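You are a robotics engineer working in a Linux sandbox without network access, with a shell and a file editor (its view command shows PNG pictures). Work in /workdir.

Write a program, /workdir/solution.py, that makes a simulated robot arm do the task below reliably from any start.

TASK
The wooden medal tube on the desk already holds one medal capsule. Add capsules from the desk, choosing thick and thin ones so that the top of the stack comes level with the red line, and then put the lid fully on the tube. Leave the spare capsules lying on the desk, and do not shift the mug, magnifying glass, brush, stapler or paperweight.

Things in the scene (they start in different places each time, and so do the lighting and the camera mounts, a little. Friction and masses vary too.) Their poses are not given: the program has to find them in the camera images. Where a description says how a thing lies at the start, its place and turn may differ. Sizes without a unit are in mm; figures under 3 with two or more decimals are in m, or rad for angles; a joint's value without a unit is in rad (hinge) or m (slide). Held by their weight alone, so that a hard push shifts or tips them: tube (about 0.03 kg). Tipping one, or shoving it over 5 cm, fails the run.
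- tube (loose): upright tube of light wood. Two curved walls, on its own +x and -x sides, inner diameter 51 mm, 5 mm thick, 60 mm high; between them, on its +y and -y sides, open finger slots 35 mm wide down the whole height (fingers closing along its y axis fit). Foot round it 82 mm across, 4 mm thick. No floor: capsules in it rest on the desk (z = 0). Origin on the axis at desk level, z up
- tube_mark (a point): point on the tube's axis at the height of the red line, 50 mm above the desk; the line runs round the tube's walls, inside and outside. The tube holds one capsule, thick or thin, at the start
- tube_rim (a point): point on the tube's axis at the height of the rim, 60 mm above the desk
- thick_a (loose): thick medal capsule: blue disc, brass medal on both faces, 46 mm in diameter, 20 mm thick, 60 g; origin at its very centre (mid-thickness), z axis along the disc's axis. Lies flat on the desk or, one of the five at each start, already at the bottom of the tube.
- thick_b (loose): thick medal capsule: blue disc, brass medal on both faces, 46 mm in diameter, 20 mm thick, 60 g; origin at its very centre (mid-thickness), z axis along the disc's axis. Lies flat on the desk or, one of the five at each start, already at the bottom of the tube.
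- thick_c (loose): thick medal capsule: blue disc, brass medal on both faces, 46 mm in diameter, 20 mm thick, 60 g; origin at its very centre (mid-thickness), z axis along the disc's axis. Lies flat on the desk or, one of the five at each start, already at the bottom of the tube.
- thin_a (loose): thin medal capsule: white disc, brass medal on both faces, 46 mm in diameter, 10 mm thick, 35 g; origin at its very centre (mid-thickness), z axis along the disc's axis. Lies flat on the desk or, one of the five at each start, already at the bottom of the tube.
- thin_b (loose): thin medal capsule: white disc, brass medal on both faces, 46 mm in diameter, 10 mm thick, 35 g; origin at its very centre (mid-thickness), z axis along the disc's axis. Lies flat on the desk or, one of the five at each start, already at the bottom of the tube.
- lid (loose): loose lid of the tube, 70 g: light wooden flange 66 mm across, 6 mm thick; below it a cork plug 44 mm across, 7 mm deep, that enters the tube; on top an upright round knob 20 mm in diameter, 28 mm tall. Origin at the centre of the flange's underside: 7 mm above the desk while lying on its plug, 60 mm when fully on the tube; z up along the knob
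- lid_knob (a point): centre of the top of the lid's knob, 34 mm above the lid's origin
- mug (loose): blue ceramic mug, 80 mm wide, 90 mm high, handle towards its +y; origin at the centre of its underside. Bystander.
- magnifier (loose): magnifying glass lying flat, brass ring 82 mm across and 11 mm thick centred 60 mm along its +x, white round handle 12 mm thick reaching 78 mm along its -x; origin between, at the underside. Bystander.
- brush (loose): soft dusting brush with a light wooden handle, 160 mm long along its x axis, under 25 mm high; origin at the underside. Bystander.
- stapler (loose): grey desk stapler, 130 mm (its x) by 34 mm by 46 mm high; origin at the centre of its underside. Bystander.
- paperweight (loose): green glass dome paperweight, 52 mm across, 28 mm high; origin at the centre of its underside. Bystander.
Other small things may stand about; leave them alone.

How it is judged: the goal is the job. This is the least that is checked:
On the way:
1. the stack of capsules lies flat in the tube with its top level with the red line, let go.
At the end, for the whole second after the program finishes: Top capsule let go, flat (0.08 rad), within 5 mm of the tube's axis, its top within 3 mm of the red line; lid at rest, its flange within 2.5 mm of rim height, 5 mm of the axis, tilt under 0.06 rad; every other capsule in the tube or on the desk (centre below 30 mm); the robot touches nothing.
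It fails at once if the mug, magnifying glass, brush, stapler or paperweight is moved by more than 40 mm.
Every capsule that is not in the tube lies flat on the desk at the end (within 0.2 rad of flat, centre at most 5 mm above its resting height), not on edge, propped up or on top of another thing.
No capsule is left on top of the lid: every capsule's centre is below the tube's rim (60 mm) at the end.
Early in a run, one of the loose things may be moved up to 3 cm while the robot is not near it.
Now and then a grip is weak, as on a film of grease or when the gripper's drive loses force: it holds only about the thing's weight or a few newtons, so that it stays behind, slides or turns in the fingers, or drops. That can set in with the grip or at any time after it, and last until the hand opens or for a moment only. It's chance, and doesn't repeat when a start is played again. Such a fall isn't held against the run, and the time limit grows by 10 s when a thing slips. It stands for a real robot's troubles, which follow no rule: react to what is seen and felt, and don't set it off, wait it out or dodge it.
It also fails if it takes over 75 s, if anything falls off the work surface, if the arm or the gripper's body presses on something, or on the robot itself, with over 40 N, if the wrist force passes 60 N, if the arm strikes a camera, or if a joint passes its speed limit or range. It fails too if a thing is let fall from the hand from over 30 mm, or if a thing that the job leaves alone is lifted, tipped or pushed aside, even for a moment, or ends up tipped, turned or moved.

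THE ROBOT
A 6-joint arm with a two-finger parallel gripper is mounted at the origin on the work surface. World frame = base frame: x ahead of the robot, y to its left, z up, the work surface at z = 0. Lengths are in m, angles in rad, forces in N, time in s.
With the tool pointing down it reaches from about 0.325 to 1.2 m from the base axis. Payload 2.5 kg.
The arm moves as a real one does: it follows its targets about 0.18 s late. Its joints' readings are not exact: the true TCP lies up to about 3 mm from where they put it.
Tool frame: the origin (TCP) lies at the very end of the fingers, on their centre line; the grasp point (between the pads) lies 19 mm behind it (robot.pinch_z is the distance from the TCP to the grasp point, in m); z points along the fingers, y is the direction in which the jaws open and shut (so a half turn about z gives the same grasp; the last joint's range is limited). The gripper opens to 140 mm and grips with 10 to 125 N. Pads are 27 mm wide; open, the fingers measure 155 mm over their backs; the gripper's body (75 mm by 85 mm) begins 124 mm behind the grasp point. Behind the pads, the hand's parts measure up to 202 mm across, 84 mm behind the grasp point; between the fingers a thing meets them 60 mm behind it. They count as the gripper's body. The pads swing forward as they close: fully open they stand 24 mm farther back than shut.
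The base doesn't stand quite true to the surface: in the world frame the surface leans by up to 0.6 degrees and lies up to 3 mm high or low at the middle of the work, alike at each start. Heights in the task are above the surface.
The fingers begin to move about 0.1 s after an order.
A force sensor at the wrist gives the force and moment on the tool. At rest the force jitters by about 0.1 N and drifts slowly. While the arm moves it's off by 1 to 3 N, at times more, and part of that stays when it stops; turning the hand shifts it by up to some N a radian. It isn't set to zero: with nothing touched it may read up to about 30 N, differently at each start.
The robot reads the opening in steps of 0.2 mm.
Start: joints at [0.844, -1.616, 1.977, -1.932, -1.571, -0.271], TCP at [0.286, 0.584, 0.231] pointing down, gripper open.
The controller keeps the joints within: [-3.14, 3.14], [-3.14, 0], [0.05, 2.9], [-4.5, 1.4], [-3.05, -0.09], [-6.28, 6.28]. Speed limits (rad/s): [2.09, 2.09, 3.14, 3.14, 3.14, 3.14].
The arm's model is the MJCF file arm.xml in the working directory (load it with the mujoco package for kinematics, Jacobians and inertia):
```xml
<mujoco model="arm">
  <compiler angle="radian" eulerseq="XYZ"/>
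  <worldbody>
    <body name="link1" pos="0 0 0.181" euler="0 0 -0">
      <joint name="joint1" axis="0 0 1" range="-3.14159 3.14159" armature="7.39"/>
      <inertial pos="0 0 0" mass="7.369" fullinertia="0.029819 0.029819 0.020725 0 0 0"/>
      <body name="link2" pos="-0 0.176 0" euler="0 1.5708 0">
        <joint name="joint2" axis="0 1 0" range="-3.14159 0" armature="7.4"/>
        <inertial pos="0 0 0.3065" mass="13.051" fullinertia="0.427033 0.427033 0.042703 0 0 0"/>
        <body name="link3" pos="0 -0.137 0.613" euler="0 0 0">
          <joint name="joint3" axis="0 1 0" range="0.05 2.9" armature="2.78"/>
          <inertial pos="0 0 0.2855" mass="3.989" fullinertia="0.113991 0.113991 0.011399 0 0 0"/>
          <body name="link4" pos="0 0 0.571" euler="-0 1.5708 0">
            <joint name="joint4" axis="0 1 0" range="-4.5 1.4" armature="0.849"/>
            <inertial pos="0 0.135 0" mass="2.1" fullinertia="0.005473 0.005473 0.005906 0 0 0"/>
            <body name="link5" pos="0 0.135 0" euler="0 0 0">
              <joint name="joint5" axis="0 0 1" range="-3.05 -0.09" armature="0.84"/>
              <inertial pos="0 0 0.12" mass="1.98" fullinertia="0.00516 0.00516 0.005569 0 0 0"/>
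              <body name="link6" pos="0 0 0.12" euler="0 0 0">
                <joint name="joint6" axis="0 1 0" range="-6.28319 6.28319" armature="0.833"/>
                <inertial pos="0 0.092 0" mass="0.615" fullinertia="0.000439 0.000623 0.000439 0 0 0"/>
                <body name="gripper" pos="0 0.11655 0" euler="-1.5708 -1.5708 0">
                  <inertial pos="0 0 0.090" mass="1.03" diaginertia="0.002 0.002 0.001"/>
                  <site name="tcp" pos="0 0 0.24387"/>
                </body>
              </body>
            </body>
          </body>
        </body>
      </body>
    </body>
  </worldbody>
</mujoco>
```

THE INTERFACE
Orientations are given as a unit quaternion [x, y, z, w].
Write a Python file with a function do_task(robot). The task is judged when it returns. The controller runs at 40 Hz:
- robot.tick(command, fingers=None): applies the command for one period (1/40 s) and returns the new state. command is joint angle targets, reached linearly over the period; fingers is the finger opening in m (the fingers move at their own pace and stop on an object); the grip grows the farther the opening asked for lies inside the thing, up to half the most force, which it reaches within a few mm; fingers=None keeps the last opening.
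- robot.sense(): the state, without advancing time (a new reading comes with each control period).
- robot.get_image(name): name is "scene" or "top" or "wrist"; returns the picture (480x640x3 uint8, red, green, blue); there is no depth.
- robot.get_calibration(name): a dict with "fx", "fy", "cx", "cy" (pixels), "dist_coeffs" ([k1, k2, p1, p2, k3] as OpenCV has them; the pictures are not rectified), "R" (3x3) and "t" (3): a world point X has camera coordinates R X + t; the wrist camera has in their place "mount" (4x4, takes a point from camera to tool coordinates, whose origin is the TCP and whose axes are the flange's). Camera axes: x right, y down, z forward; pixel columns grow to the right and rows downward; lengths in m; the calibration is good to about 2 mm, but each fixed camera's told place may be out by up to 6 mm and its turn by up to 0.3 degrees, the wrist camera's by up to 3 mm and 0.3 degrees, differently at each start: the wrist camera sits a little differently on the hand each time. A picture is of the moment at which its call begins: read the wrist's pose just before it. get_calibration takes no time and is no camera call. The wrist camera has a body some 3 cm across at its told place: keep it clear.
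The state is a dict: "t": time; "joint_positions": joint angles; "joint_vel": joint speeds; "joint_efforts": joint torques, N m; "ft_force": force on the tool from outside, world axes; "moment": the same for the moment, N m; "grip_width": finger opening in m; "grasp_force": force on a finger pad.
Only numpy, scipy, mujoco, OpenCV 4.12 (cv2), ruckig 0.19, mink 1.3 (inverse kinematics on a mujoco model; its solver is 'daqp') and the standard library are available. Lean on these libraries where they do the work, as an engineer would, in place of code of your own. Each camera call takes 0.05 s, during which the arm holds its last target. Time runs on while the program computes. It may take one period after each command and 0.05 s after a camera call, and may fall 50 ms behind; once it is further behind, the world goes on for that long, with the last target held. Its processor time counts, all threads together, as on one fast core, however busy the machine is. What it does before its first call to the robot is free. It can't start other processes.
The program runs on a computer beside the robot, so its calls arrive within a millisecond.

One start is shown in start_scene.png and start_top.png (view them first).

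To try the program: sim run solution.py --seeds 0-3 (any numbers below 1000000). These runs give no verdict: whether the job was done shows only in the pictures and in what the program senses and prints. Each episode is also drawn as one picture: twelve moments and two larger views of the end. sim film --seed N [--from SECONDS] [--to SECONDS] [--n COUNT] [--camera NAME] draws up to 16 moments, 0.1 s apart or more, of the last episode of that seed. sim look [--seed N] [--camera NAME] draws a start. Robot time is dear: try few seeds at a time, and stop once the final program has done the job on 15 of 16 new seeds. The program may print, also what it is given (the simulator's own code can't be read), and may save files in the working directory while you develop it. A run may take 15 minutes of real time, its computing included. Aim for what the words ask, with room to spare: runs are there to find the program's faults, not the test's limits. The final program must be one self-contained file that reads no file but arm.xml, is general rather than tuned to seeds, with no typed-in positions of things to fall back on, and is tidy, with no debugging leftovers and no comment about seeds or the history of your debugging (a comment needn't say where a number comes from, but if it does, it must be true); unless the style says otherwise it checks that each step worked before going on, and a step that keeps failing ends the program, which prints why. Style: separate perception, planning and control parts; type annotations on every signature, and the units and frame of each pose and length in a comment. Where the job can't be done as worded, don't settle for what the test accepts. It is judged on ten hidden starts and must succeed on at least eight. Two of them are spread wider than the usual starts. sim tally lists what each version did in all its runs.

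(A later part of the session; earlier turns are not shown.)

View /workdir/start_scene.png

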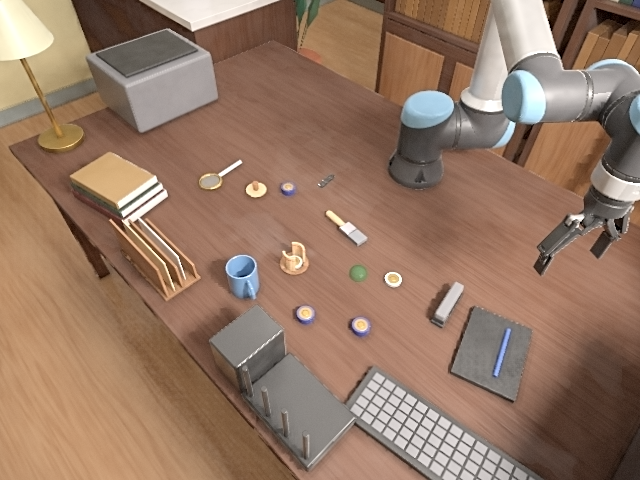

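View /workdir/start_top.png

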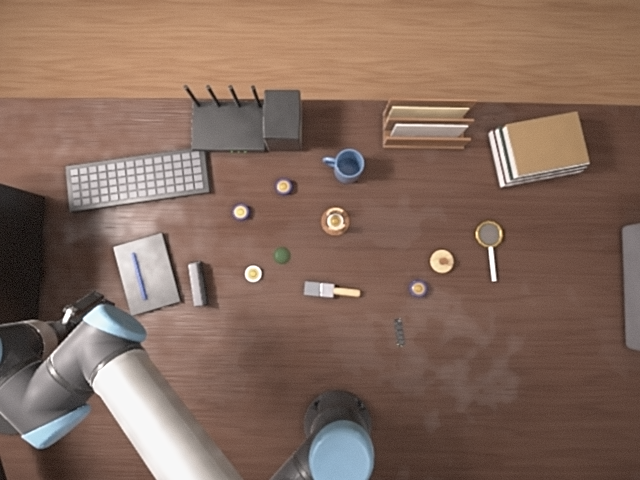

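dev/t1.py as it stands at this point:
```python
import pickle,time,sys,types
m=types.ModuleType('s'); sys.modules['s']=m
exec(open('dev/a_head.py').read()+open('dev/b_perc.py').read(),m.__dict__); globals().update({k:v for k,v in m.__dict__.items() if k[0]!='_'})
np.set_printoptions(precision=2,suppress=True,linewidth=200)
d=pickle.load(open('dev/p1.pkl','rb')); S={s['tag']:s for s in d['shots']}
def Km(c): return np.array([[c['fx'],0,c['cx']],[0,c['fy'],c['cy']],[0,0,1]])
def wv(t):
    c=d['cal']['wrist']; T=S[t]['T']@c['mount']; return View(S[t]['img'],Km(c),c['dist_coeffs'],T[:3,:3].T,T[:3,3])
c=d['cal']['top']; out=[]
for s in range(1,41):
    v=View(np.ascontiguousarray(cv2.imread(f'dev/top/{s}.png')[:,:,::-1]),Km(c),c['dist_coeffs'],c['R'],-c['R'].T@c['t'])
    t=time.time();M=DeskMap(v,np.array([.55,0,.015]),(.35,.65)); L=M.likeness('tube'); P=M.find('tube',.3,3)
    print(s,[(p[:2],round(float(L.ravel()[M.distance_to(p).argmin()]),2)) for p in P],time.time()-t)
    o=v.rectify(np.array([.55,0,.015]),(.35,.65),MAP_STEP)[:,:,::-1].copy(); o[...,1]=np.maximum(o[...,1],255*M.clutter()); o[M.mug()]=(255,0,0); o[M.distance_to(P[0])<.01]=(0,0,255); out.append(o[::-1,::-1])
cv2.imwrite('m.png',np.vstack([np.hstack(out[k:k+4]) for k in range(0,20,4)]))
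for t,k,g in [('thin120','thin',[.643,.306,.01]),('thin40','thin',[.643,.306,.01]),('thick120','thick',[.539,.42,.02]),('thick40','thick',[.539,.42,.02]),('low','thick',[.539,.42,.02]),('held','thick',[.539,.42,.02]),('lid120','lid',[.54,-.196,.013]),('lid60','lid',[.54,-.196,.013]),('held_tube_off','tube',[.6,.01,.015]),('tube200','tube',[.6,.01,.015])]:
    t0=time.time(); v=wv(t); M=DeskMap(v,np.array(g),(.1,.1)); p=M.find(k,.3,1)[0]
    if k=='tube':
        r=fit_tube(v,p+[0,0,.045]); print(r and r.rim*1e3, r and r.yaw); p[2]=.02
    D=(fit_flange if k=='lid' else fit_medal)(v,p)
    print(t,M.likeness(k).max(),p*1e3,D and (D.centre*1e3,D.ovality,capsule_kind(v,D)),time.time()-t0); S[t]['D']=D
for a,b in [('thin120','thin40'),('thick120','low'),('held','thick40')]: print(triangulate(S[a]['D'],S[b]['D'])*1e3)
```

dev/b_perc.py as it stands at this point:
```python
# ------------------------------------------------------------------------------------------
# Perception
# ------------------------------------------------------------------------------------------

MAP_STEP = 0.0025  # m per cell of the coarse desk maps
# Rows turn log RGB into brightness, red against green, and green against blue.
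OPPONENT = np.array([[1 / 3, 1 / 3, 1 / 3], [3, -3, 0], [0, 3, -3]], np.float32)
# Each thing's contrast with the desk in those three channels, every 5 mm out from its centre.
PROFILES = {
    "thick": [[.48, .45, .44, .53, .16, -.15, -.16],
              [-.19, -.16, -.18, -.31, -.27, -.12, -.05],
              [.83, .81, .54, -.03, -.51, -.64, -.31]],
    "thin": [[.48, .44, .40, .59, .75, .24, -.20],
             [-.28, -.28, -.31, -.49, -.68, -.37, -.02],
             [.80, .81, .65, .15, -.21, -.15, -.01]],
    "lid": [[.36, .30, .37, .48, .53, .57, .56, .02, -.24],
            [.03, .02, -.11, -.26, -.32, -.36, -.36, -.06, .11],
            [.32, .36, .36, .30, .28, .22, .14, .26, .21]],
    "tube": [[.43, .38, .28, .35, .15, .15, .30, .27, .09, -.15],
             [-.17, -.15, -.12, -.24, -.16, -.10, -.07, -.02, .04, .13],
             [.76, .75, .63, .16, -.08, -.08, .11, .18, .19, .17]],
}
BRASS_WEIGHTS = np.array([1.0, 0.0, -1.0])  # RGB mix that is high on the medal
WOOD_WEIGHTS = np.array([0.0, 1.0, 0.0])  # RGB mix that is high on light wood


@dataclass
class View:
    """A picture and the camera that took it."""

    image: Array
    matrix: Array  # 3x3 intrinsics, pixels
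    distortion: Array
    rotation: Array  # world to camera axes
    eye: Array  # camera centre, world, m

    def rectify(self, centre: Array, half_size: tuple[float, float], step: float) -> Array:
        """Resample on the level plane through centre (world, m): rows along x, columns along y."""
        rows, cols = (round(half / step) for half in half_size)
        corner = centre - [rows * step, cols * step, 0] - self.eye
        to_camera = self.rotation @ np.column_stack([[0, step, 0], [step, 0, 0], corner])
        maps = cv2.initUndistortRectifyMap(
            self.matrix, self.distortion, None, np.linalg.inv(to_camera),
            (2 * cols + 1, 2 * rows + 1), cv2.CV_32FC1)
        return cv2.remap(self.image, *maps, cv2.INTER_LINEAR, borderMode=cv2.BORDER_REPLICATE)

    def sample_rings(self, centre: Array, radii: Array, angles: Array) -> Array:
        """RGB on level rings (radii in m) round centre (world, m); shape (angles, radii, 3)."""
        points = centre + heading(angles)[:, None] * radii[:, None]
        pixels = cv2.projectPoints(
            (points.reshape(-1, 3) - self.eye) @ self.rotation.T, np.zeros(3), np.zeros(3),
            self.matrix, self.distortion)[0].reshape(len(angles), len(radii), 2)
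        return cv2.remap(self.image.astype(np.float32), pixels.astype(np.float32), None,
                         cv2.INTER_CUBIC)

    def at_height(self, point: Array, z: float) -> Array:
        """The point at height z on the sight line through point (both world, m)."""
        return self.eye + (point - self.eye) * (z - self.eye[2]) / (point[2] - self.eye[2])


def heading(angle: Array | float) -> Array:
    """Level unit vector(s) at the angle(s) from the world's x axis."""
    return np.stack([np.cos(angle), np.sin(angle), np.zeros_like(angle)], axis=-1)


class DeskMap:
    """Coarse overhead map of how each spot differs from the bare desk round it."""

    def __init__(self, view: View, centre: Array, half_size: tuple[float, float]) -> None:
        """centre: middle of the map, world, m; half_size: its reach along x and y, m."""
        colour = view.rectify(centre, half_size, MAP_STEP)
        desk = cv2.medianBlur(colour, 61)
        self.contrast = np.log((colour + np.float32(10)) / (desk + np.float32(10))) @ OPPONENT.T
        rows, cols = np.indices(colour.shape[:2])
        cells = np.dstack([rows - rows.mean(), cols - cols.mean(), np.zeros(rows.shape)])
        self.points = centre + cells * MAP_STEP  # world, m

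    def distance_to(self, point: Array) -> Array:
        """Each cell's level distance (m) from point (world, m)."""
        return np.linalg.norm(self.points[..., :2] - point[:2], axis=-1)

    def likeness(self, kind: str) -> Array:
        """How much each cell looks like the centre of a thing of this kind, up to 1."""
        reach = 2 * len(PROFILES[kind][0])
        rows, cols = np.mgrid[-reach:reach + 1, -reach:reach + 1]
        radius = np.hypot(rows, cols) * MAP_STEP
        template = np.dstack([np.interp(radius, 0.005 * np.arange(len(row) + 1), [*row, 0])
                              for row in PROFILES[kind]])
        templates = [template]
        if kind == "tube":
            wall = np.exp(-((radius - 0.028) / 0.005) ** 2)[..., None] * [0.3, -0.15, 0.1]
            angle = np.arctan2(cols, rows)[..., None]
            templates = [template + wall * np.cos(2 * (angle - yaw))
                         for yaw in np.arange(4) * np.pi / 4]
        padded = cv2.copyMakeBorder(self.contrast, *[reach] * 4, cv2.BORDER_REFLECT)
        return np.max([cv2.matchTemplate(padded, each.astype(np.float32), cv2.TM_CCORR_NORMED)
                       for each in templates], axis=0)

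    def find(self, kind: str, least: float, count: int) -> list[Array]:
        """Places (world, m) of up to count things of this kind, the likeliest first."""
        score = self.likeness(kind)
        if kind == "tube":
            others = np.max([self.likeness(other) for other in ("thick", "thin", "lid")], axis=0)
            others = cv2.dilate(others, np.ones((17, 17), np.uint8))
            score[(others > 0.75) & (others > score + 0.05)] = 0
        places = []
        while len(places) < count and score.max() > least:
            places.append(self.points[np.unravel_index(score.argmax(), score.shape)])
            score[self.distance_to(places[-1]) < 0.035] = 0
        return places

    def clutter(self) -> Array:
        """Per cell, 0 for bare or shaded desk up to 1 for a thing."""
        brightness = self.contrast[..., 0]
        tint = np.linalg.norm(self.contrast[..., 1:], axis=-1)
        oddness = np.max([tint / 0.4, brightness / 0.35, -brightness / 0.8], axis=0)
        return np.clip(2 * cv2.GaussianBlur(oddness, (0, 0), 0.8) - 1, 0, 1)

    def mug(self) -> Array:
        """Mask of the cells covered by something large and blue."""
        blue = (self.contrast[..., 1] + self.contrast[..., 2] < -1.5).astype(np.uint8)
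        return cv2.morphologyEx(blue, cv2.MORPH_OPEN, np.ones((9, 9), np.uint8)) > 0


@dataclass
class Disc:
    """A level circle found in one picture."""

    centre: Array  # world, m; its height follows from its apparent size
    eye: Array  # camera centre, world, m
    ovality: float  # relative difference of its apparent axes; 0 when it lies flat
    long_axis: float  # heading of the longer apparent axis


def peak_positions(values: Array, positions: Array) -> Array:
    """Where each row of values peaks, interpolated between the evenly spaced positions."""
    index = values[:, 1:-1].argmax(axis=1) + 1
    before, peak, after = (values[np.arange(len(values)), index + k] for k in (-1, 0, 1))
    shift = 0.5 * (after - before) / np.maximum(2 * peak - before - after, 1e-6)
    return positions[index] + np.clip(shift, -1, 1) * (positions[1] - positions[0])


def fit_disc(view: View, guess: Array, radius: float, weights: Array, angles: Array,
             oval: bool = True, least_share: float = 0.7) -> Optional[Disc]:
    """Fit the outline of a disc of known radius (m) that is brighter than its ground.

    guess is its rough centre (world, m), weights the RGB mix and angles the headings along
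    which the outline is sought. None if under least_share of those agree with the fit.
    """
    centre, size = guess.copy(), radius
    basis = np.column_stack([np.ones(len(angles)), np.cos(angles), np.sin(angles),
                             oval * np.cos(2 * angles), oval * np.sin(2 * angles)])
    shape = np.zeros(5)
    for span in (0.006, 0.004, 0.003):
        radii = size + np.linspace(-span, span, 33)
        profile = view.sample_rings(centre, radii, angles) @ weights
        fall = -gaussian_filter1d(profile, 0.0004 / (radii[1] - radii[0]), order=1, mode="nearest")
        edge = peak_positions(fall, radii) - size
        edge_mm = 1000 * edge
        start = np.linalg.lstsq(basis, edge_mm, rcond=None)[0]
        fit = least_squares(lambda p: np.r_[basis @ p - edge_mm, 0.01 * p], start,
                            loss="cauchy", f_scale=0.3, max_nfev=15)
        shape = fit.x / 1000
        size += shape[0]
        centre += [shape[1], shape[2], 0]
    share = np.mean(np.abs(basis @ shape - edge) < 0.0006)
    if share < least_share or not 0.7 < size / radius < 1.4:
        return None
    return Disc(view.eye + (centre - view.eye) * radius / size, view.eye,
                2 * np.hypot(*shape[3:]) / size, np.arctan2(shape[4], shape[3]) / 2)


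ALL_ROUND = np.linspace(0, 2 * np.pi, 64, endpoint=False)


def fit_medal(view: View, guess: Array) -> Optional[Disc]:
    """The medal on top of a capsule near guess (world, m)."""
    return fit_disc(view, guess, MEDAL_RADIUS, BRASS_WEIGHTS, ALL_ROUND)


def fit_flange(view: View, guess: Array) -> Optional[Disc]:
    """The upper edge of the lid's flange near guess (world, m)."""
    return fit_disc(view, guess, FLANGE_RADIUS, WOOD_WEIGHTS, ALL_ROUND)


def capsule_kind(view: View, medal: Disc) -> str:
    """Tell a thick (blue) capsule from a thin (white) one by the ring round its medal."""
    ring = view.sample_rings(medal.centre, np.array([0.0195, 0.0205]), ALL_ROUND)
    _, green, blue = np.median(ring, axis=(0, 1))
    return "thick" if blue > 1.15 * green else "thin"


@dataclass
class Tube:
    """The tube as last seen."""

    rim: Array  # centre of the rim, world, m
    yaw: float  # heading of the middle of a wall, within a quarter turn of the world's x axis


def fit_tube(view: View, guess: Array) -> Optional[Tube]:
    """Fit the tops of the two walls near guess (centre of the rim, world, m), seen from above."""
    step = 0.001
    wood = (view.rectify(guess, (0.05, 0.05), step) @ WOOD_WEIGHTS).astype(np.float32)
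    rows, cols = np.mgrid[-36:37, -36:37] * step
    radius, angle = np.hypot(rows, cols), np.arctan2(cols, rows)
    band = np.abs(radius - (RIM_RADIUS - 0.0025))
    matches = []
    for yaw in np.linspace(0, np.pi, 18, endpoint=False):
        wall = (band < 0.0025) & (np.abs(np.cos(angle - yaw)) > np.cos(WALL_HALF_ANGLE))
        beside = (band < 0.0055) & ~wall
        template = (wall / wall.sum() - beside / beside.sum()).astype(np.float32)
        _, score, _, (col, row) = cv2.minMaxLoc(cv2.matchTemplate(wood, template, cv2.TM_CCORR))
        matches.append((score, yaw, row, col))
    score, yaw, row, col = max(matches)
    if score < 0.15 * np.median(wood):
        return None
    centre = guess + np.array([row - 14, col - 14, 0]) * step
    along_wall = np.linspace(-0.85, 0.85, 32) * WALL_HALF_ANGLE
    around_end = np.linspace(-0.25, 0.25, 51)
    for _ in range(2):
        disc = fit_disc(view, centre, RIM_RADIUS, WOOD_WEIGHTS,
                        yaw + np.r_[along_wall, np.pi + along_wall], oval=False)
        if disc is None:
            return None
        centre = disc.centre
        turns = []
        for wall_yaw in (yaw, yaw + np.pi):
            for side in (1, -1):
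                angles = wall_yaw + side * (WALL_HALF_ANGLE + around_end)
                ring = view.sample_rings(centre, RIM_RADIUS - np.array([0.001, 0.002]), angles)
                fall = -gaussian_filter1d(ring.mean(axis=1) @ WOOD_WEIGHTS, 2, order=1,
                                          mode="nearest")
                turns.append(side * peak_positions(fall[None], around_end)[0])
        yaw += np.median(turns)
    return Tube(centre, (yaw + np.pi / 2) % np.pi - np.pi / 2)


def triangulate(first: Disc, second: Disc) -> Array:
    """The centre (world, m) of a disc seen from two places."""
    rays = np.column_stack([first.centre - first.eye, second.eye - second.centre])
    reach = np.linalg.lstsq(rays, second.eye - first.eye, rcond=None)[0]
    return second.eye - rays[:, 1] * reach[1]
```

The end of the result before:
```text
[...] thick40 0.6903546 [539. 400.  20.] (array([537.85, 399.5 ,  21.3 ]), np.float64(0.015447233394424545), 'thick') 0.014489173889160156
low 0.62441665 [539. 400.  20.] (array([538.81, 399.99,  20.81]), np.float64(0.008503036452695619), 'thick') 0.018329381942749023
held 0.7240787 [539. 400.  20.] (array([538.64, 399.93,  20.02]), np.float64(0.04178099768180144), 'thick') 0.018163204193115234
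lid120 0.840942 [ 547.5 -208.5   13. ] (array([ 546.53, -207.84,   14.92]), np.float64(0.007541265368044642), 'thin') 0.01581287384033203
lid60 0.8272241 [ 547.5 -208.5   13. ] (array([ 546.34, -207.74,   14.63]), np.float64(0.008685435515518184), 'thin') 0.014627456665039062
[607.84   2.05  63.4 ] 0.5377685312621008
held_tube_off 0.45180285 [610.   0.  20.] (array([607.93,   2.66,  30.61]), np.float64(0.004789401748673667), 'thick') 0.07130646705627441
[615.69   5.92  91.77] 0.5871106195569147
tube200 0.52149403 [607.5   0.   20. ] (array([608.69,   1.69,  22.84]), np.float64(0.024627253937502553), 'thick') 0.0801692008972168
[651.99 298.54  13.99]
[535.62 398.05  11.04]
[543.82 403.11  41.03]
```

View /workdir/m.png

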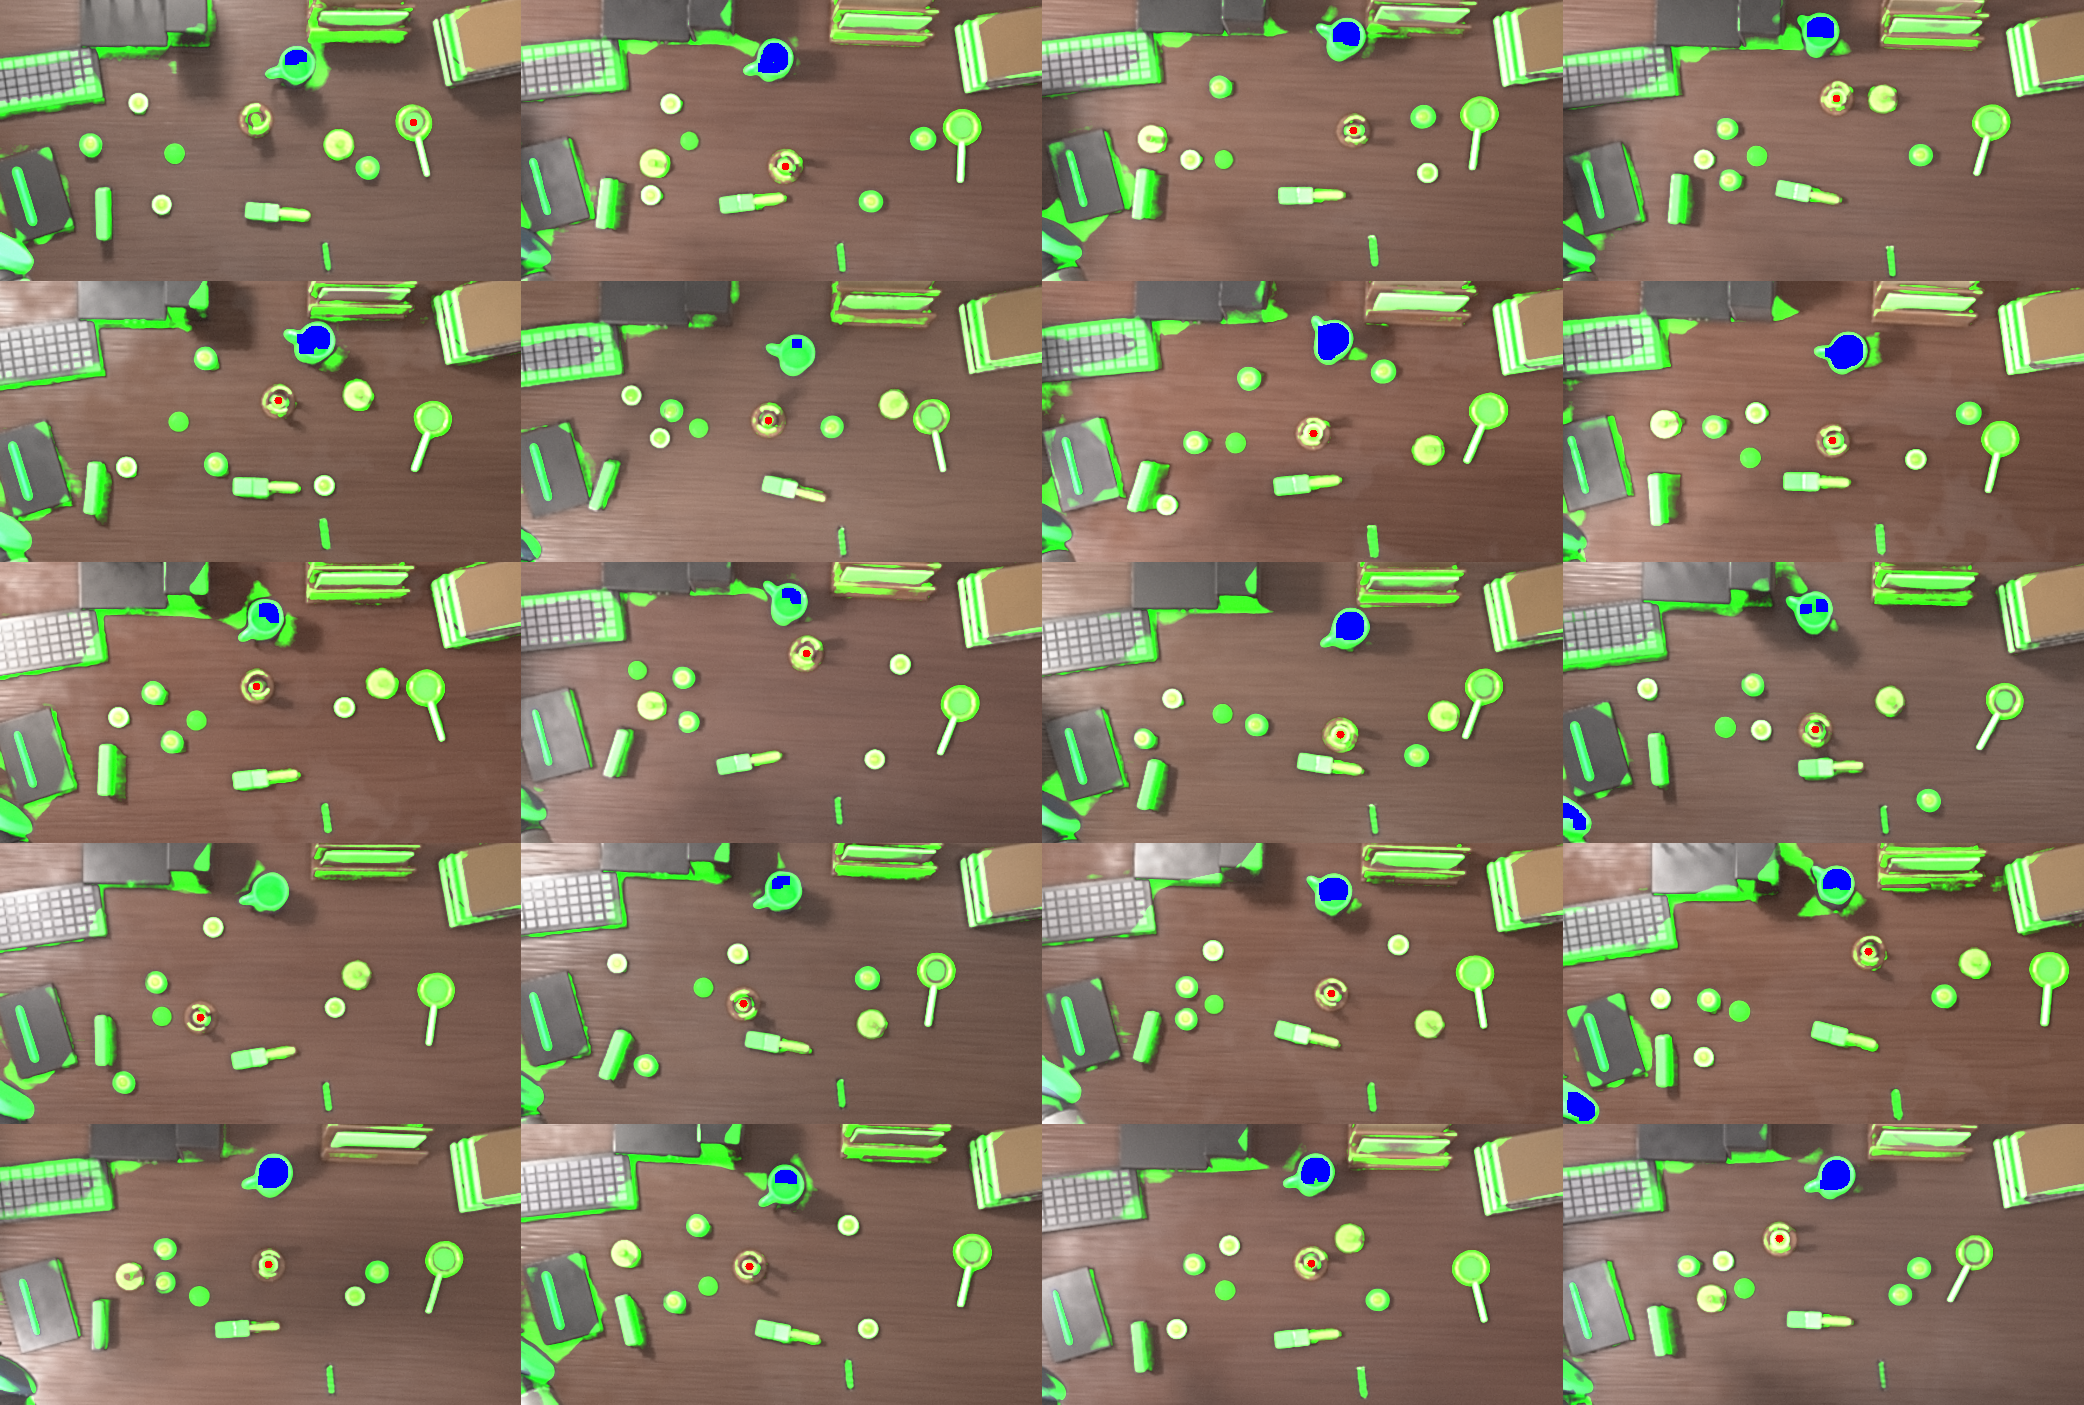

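```bash
cd /workdir; python - <<'E'
s=open('dev/b_perc.py').read()
def rep(a,b):
    global s
    assert s.count(a)==1,a
    s=s.replace(a,b)
i=s.index('    "tube": [[.43'); j=s.index('}\nBRASS')
s=s[:i]+'''    "tube with thick": [[.45, .41, .31, .35, -.01, .08, .32, .25, .07, -.15],
                        [-.19, -.16, -.13, -.22, -.06, -.05, -.07, -.01, .05, .13],
                        [.77, .75, .60, .13, -.11, -.13, .07, .18, .19, .16]],
    "tube with thin": [[.39, .33, .21, .36, .60, .33, .23, .30, .14, -.17],
                       [-.12, -.12, -.09, -.29, -.44, -.23, -.07, -.03, .02, .14],
                       [.74, .76, .72, .25, -.01, .07, .21, .19, .17, .19]],
'''+s[j:]
i=s.index('class DeskMap'); j=s.index('@dataclass\nclass Disc')
s=s[:i]+'''class DeskMap:
    """Coarse overhead map of how each spot differs from the bare desk round it."""

    def __init__(self, view: View, centre: Array, half_size: tuple[float, float]) -> None:
        """centre: middle of the map, world, m; half_size: its reach along x and y, m."""
        colour = view.rectify(centre, half_size, MAP_STEP)
        self.shade = np.log(colour + np.float32(10)) @ OPPONENT.T
        self.contrast = self.shade - np.log(cv2.medianBlur(colour, 61) + np.float32(10)) @ OPPONENT.T
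        rows, cols = np.indices(colour.shape[:2])
        cells = np.dstack([rows - rows.mean(), cols - cols.mean(), np.zeros(rows.shape)])
        self.points = centre + cells * MAP_STEP  # world, m

    def distance_to(self, point: Array) -> Array:
        """Each cell's level distance (m) from point (world, m)."""
        return np.linalg.norm(self.points[..., :2] - point[:2], axis=-1)

    def likeness(self, kind: str) -> Array:
        """How much each cell looks like the centre of a thing with this profile, up to 1."""
        reach = 2 * len(PROFILES[kind][0])
        radius = np.hypot(*np.mgrid[-reach:reach + 1, -reach:reach + 1]) * MAP_STEP
        template = np.dstack([np.interp(radius, 0.005 * np.arange(len(row) + 1), [*row, 0])
                              for row in PROFILES[kind]]).astype(np.float32)
        padded = cv2.copyMakeBorder(self.contrast, *[reach] * 4, cv2.BORDER_REFLECT)
        return cv2.matchTemplate(padded, template, cv2.TM_CCORR_NORMED)

    def peaks(self, score: Array, least: float) -> list[Array]:
        """Places (world, m) of the separate peaks of score above least, the highest first."""
        score, places = score.copy(), []
        while score.max() > least:
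            places.append(self.points[np.unravel_index(score.argmax(), score.shape)])
            score[self.distance_to(places[-1]) < 0.035] = 0
        return places

    def find_things(self) -> dict[str, list[Array]]:
        """Places (world, m) of what looks like each kind of thing, the likeliest first."""
        scores = {kind: self.likeness(kind) for kind in ("thick", "thin", "lid")}
        has_medal = cv2.blur(self.contrast[..., 2], (5, 5)) > 0.3
        scores["tube"] = has_medal * np.maximum(self.likeness("tube with thick"),
                                                self.likeness("tube with thin"))
        best = cv2.dilate(np.max(list(scores.values()), axis=0), np.ones((13, 13), np.uint8))
        return {kind: self.peaks(score * (score > best - 0.04), 0.4 if kind == "tube" else 0.68)
                for kind, score in scores.items()}

    def clutter(self) -> Array:
        """Per cell, 0 for bare or shaded desk up to 1 for a thing."""
        brightness = self.contrast[..., 0]
        tint = np.linalg.norm(self.contrast[..., 1:], axis=-1)
        redness = self.shade[..., 1]
        greyness = 1 - redness / max(float(np.percentile(redness, 70)), 0.1)
        oddness = np.max([tint / 0.4, brightness / 0.35, -brightness / 0.8, greyness / 0.9], axis=0)
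        return np.clip(2 * cv2.GaussianBlur(oddness, (0, 0), 0.8) - 1, 0, 1)

    def mug_cells(self) -> Array:
        """Places (world, m) of the cells covered by something large and blue."""
        blue = (self.shade[..., 1] + self.shade[..., 2] < -0.3).astype(np.uint8)
        return self.points[cv2.morphologyEx(blue, cv2.MORPH_OPEN, np.ones((11, 11), np.uint8)) > 0]


'''+s[j:]
s=s[:s.index('def triangulate')]
open('dev/b_perc.py','w').write(s)
t=open('dev/t1.py').read()
i=t.index('    t=time.time();M='); j=t.index("cv2.imwrite")
t=t[:i]+'''    t=time.time();M=DeskMap(v,np.array([.55,0,.015]),(.35,.65)); P=M.find_things()
    print(s,{k:len(v) for k,v in P.items()},P['tube'][0],round(time.time()-t,2))
    o=v.rectify(np.array([.55,0,.015]),(.35,.65),MAP_STEP)[:,:,::-1].copy(); o[...,1]=np.maximum(o[...,1],255*M.clutter()); g=np.round((M.mug_cells()-M.points[0,0])/MAP_STEP).astype(int); o[g[:,0],g[:,1]]=(255,0,0); o[M.distance_to(P['tube'][0])<.01]=(0,0,255); out.append(o[::-1,::-1])
'''+t[j:t.index('for t,k,g in')].replace('range(0,20,4)','range(20,40,4)')+'''
for t,k,g in [('thin120','thin',[.652,.298,.01]),('thin40','thin',[.652,.298,.01]),('thick120','thick',[.539,.4,.02]),('thick40','thick',[.539,.4,.02]),('low','thick',[.539,.4,.02]),('held_tube_off','thick',[.608,.002,.02]),('tube200','thick',[.608,.002,.02]),('tube90_1.57','thick',[.608,.002,.02])]:
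    for w in ([1,0,-1.],[1,0,0.] if k=='thick' else [0,0,-1.],[.3,.6,.1] if k=='thick' else [-.3,-.6,-.1]):
        D=fit_disc(wv(t),np.array(g),MEDAL_RADIUS,np.array(w),ALL_ROUND); print(t,w,D and (D.centre*1e3,D.ovality))
'''
open('dev/t1.py','w').write(t)
E
python dev/t1.py
```

View /workdir/m.png

```text
1 {'thick': 2, 'thin': 2, 'lid': 1, 'tube': 1} [0.61 0.01 0.01] 0.19
2 {'thick': 2, 'thin': 2, 'lid': 1, 'tube': 1} [ 0.49 -0.01  0.01] 0.16
3 {'thick': 2, 'thin': 2, 'lid': 1, 'tube': 1} [ 0.58 -0.13  0.01] 0.17
4 {'thick': 3, 'thin': 1, 'lid': 1, 'tube': 1} [ 0.66 -0.03  0.01] 0.16
5 {'thick': 2, 'thin': 2, 'lid': 1, 'tube': 1} [ 0.6  -0.04  0.01] 0.16
6 {'thick': 2, 'thin': 2, 'lid': 1, 'tube': 1} [0.55 0.03 0.01] 0.17
7 {'thick': 3, 'thin': 1, 'lid': 1, 'tube': 1} [ 0.52 -0.03  0.01] 0.16
8 {'thick': 2, 'thin': 2, 'lid': 1, 'tube': 1} [ 0.5  -0.02  0.01] 0.16
9 {'thick': 2, 'thin': 2, 'lid': 1, 'tube': 1} [0.59 0.01 0.01] 0.16
10 {'thick': 2, 'thin': 2, 'lid': 1, 'tube': 1} [ 0.67 -0.06  0.01] 0.16
11 {'thick': 3, 'thin': 1, 'lid': 1, 'tube': 1} [ 0.47 -0.09  0.01] 0.16
12 {'thick': 2, 'thin': 2, 'lid': 1, 'tube': 1} [0.48 0.02 0.01] 0.15
13 {'thick': 2, 'thin': 2, 'lid': 1, 'tube': 1} [0.47 0.15 0.01] 0.15
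14 {'thick': 2, 'thin': 2, 'lid': 1, 'tube': 1} [0.5  0.1  0.01] 0.16
15 {'thick': 2, 'thin': 2, 'lid': 1, 'tube': 1} [ 0.53 -0.07  0.01] 0.15
16 {'thick': 2, 'thin': 2, 'lid': 1, 'tube': 1} [ 0.63 -0.12  0.01] 0.15
17 {'thick': 3, 'thin': 1, 'lid': 1, 'tube': 1} [ 0.55 -0.02  0.01] 0.16
18 {'thick': 2, 'thin': 2, 'lid': 1, 'tube': 1} [0.55 0.08 0.01] 0.16
19 {'thick': 2, 'thin': 2, 'lid': 1, 'tube': 1} [ 0.55 -0.02  0.01] 0.16
20 {'thick': 3, 'thin': 1, 'lid': 1, 'tube': 1} [0.61 0.11 0.01] 0.16
21 {'thick': 2, 'thin': 3, 'lid': 1, 'tube': 1} [ 0.44 -0.04  0.01] 0.17
22 {'thick': 2, 'thin': 2, 'lid': 1, 'tube': 1} [ 0.54 -0.01  0.01] 0.15
23 {'thick': 3, 'thin': 1, 'lid': 1, 'tube': 1} [0.63 0.02 0.01] 0.15
24 {'thick': 2, 'thin': 2, 'lid': 1, 'tube': 1} [ 0.59 -0.01  0.01] 0.16
25 {'thick': 3, 'thin': 1, 'lid': 1, 'tube': 1} [0.59 0.   0.01] 0.17
26 {'thick': 2, 'thin': 2, 'lid': 1, 'tube': 1} [0.52 0.06 0.01] 0.16
27 {'thick': 2, 'thin': 2, 'lid': 1, 'tube': 1} [ 0.55 -0.14  0.01] 0.16
28 {'thick': 3, 'thin': 1, 'lid': 1, 'tube': 1} [ 0.64 -0.04  0.01] 0.16
29 {'thick': 2, 'thin': 2, 'lid': 1, 'tube': 1} [ 0.48 -0.1   0.01] 0.17
30 {'thick': 2, 'thin': 2, 'lid': 1, 'tube': 1} [ 0.6  -0.01  0.01] 0.17
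31 {'thick': 2, 'thin': 2, 'lid': 1, 'tube': 1} [0.54 0.02 0.01] 0.16
32 {'thick': 3, 'thin': 1, 'lid': 1, 'tube': 1} [0.59 0.1  0.01] 0.17
33 {'thick': 2, 'thin': 2, 'lid': 1, 'tube': 1} [ 0.52 -0.02  0.01] 0.17
34 {'thick': 3, 'thin': 1, 'lid': 1, 'tube': 1} [ 0.48 -0.    0.01] 0.17
35 {'thick': 3, 'thin': 1, 'lid': 1, 'tube': 1} [ 0.58 -0.07  0.01] 0.17
36 {'thick': 3, 'thin': 1, 'lid': 1, 'tube': 1} [0.6  0.06 0.01] 0.17
37 {'thick': 2, 'thin': 2, 'lid': 1, 'tube': 1} [0.55 0.1  0.01] 0.17
38 {'thick': 2, 'thin': 2, 'lid': 1, 'tube': 1} [0.49 0.03 0.01] 0.17
39 {'thick': 3, 'thin': 1, 'lid': 1, 'tube': 1} [0.48 0.06 0.01] 0.16
40 {'thick': 2, 'thin': 2, 'lid': 1, 'tube': 1} [0.58 0.07 0.01] 0.15
thin120 [1, 0, -1.0] (array([651.81, 298.47,  13.08]), np.float64(0.009370495202167563))
thin120 [0, 0, -1.0] (array([651.77, 298.45,  12.98]), np.float64(0.010222664652558703))
thin120 [-0.3, -0.6, -0.1] (array([651.67, 298.42,  12.53]), np.float64(0.01248093874354861))
thin40 [1, 0, -1.0] (array([651.74, 298.42,  13.01]), np.float64(0.003824363689733839))
thin40 [0, 0, -1.0] (array([651.79, 298.44,  13.26]), np.float64(0.006651925289201709))
thin40 [-0.3, -0.6, -0.1] (array([651.75, 298.41,  13.2 ]), np.float64(0.008550366420001777))
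thick120 [1, 0, -1.0] (array([537.73, 399.48,  20.62]), np.float64(0.01943629535712992))
thick120 [1, 0, 0.0] (array([538.7 , 399.95,  22.81]), np.float64(0.009092477765440667))
thick120 [0.3, 0.6, 0.1] (array([538.69, 399.96,  22.74]), np.float64(0.009945769870855312))
thick40 [1, 0, -1.0] (array([537.85, 399.5 ,  21.3 ]), np.float64(0.015447233394424545))
thick40 [1, 0, 0.0] (array([538.14, 399.61,  21.27]), np.float64(0.014973651220285492))
thick40 [0.3, 0.6, 0.1] (array([538.13, 399.61,  21.22]), np.float64(0.015569706447059772))
low [1, 0, -1.0] (array([538.81, 399.99,  20.81]), np.float64(0.008503036452695619))
low [1, 0, 0.0] (array([538.85, 399.87,  20.45]), np.float64(0.016956169344560627))
low [0.3, 0.6, 0.1] None
held_tube_off [1, 0, -1.0] (array([607.92,   2.67,  30.67]), np.float64(0.003691848762976675))
held_tube_off [1, 0, 0.0] (array([607.92,   2.9 ,  31.42]), np.float64(0.007000576996728955))
held_tube_off [0.3, 0.6, 0.1] (array([607.92,   2.9 ,  31.42]), np.float64(0.007017851366231815))
tube200 [1, 0, -1.0] None
tube200 [1, 0, 0.0] (array([611.05,   3.25,  36.94]), np.float64(0.014075873609438093))
tube200 [0.3, 0.6, 0.1] (array([611.06,   3.26,  37.05]), np.float64(0.01423411541128517))
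tube90_1.57 [1, 0, -1.0] (array([607.07,   2.97,  29.33]), np.float64(0.0004575887967912796))
tube90_1.57 [1, 0, 0.0] (array([606.67,   4.13,  33.32]), np.float64(0.011368367831241705))
tube90_1.57 [0.3, 0.6, 0.1] (array([606.67,   4.15,  33.38]), np.float64(0.011761053105375672))
```

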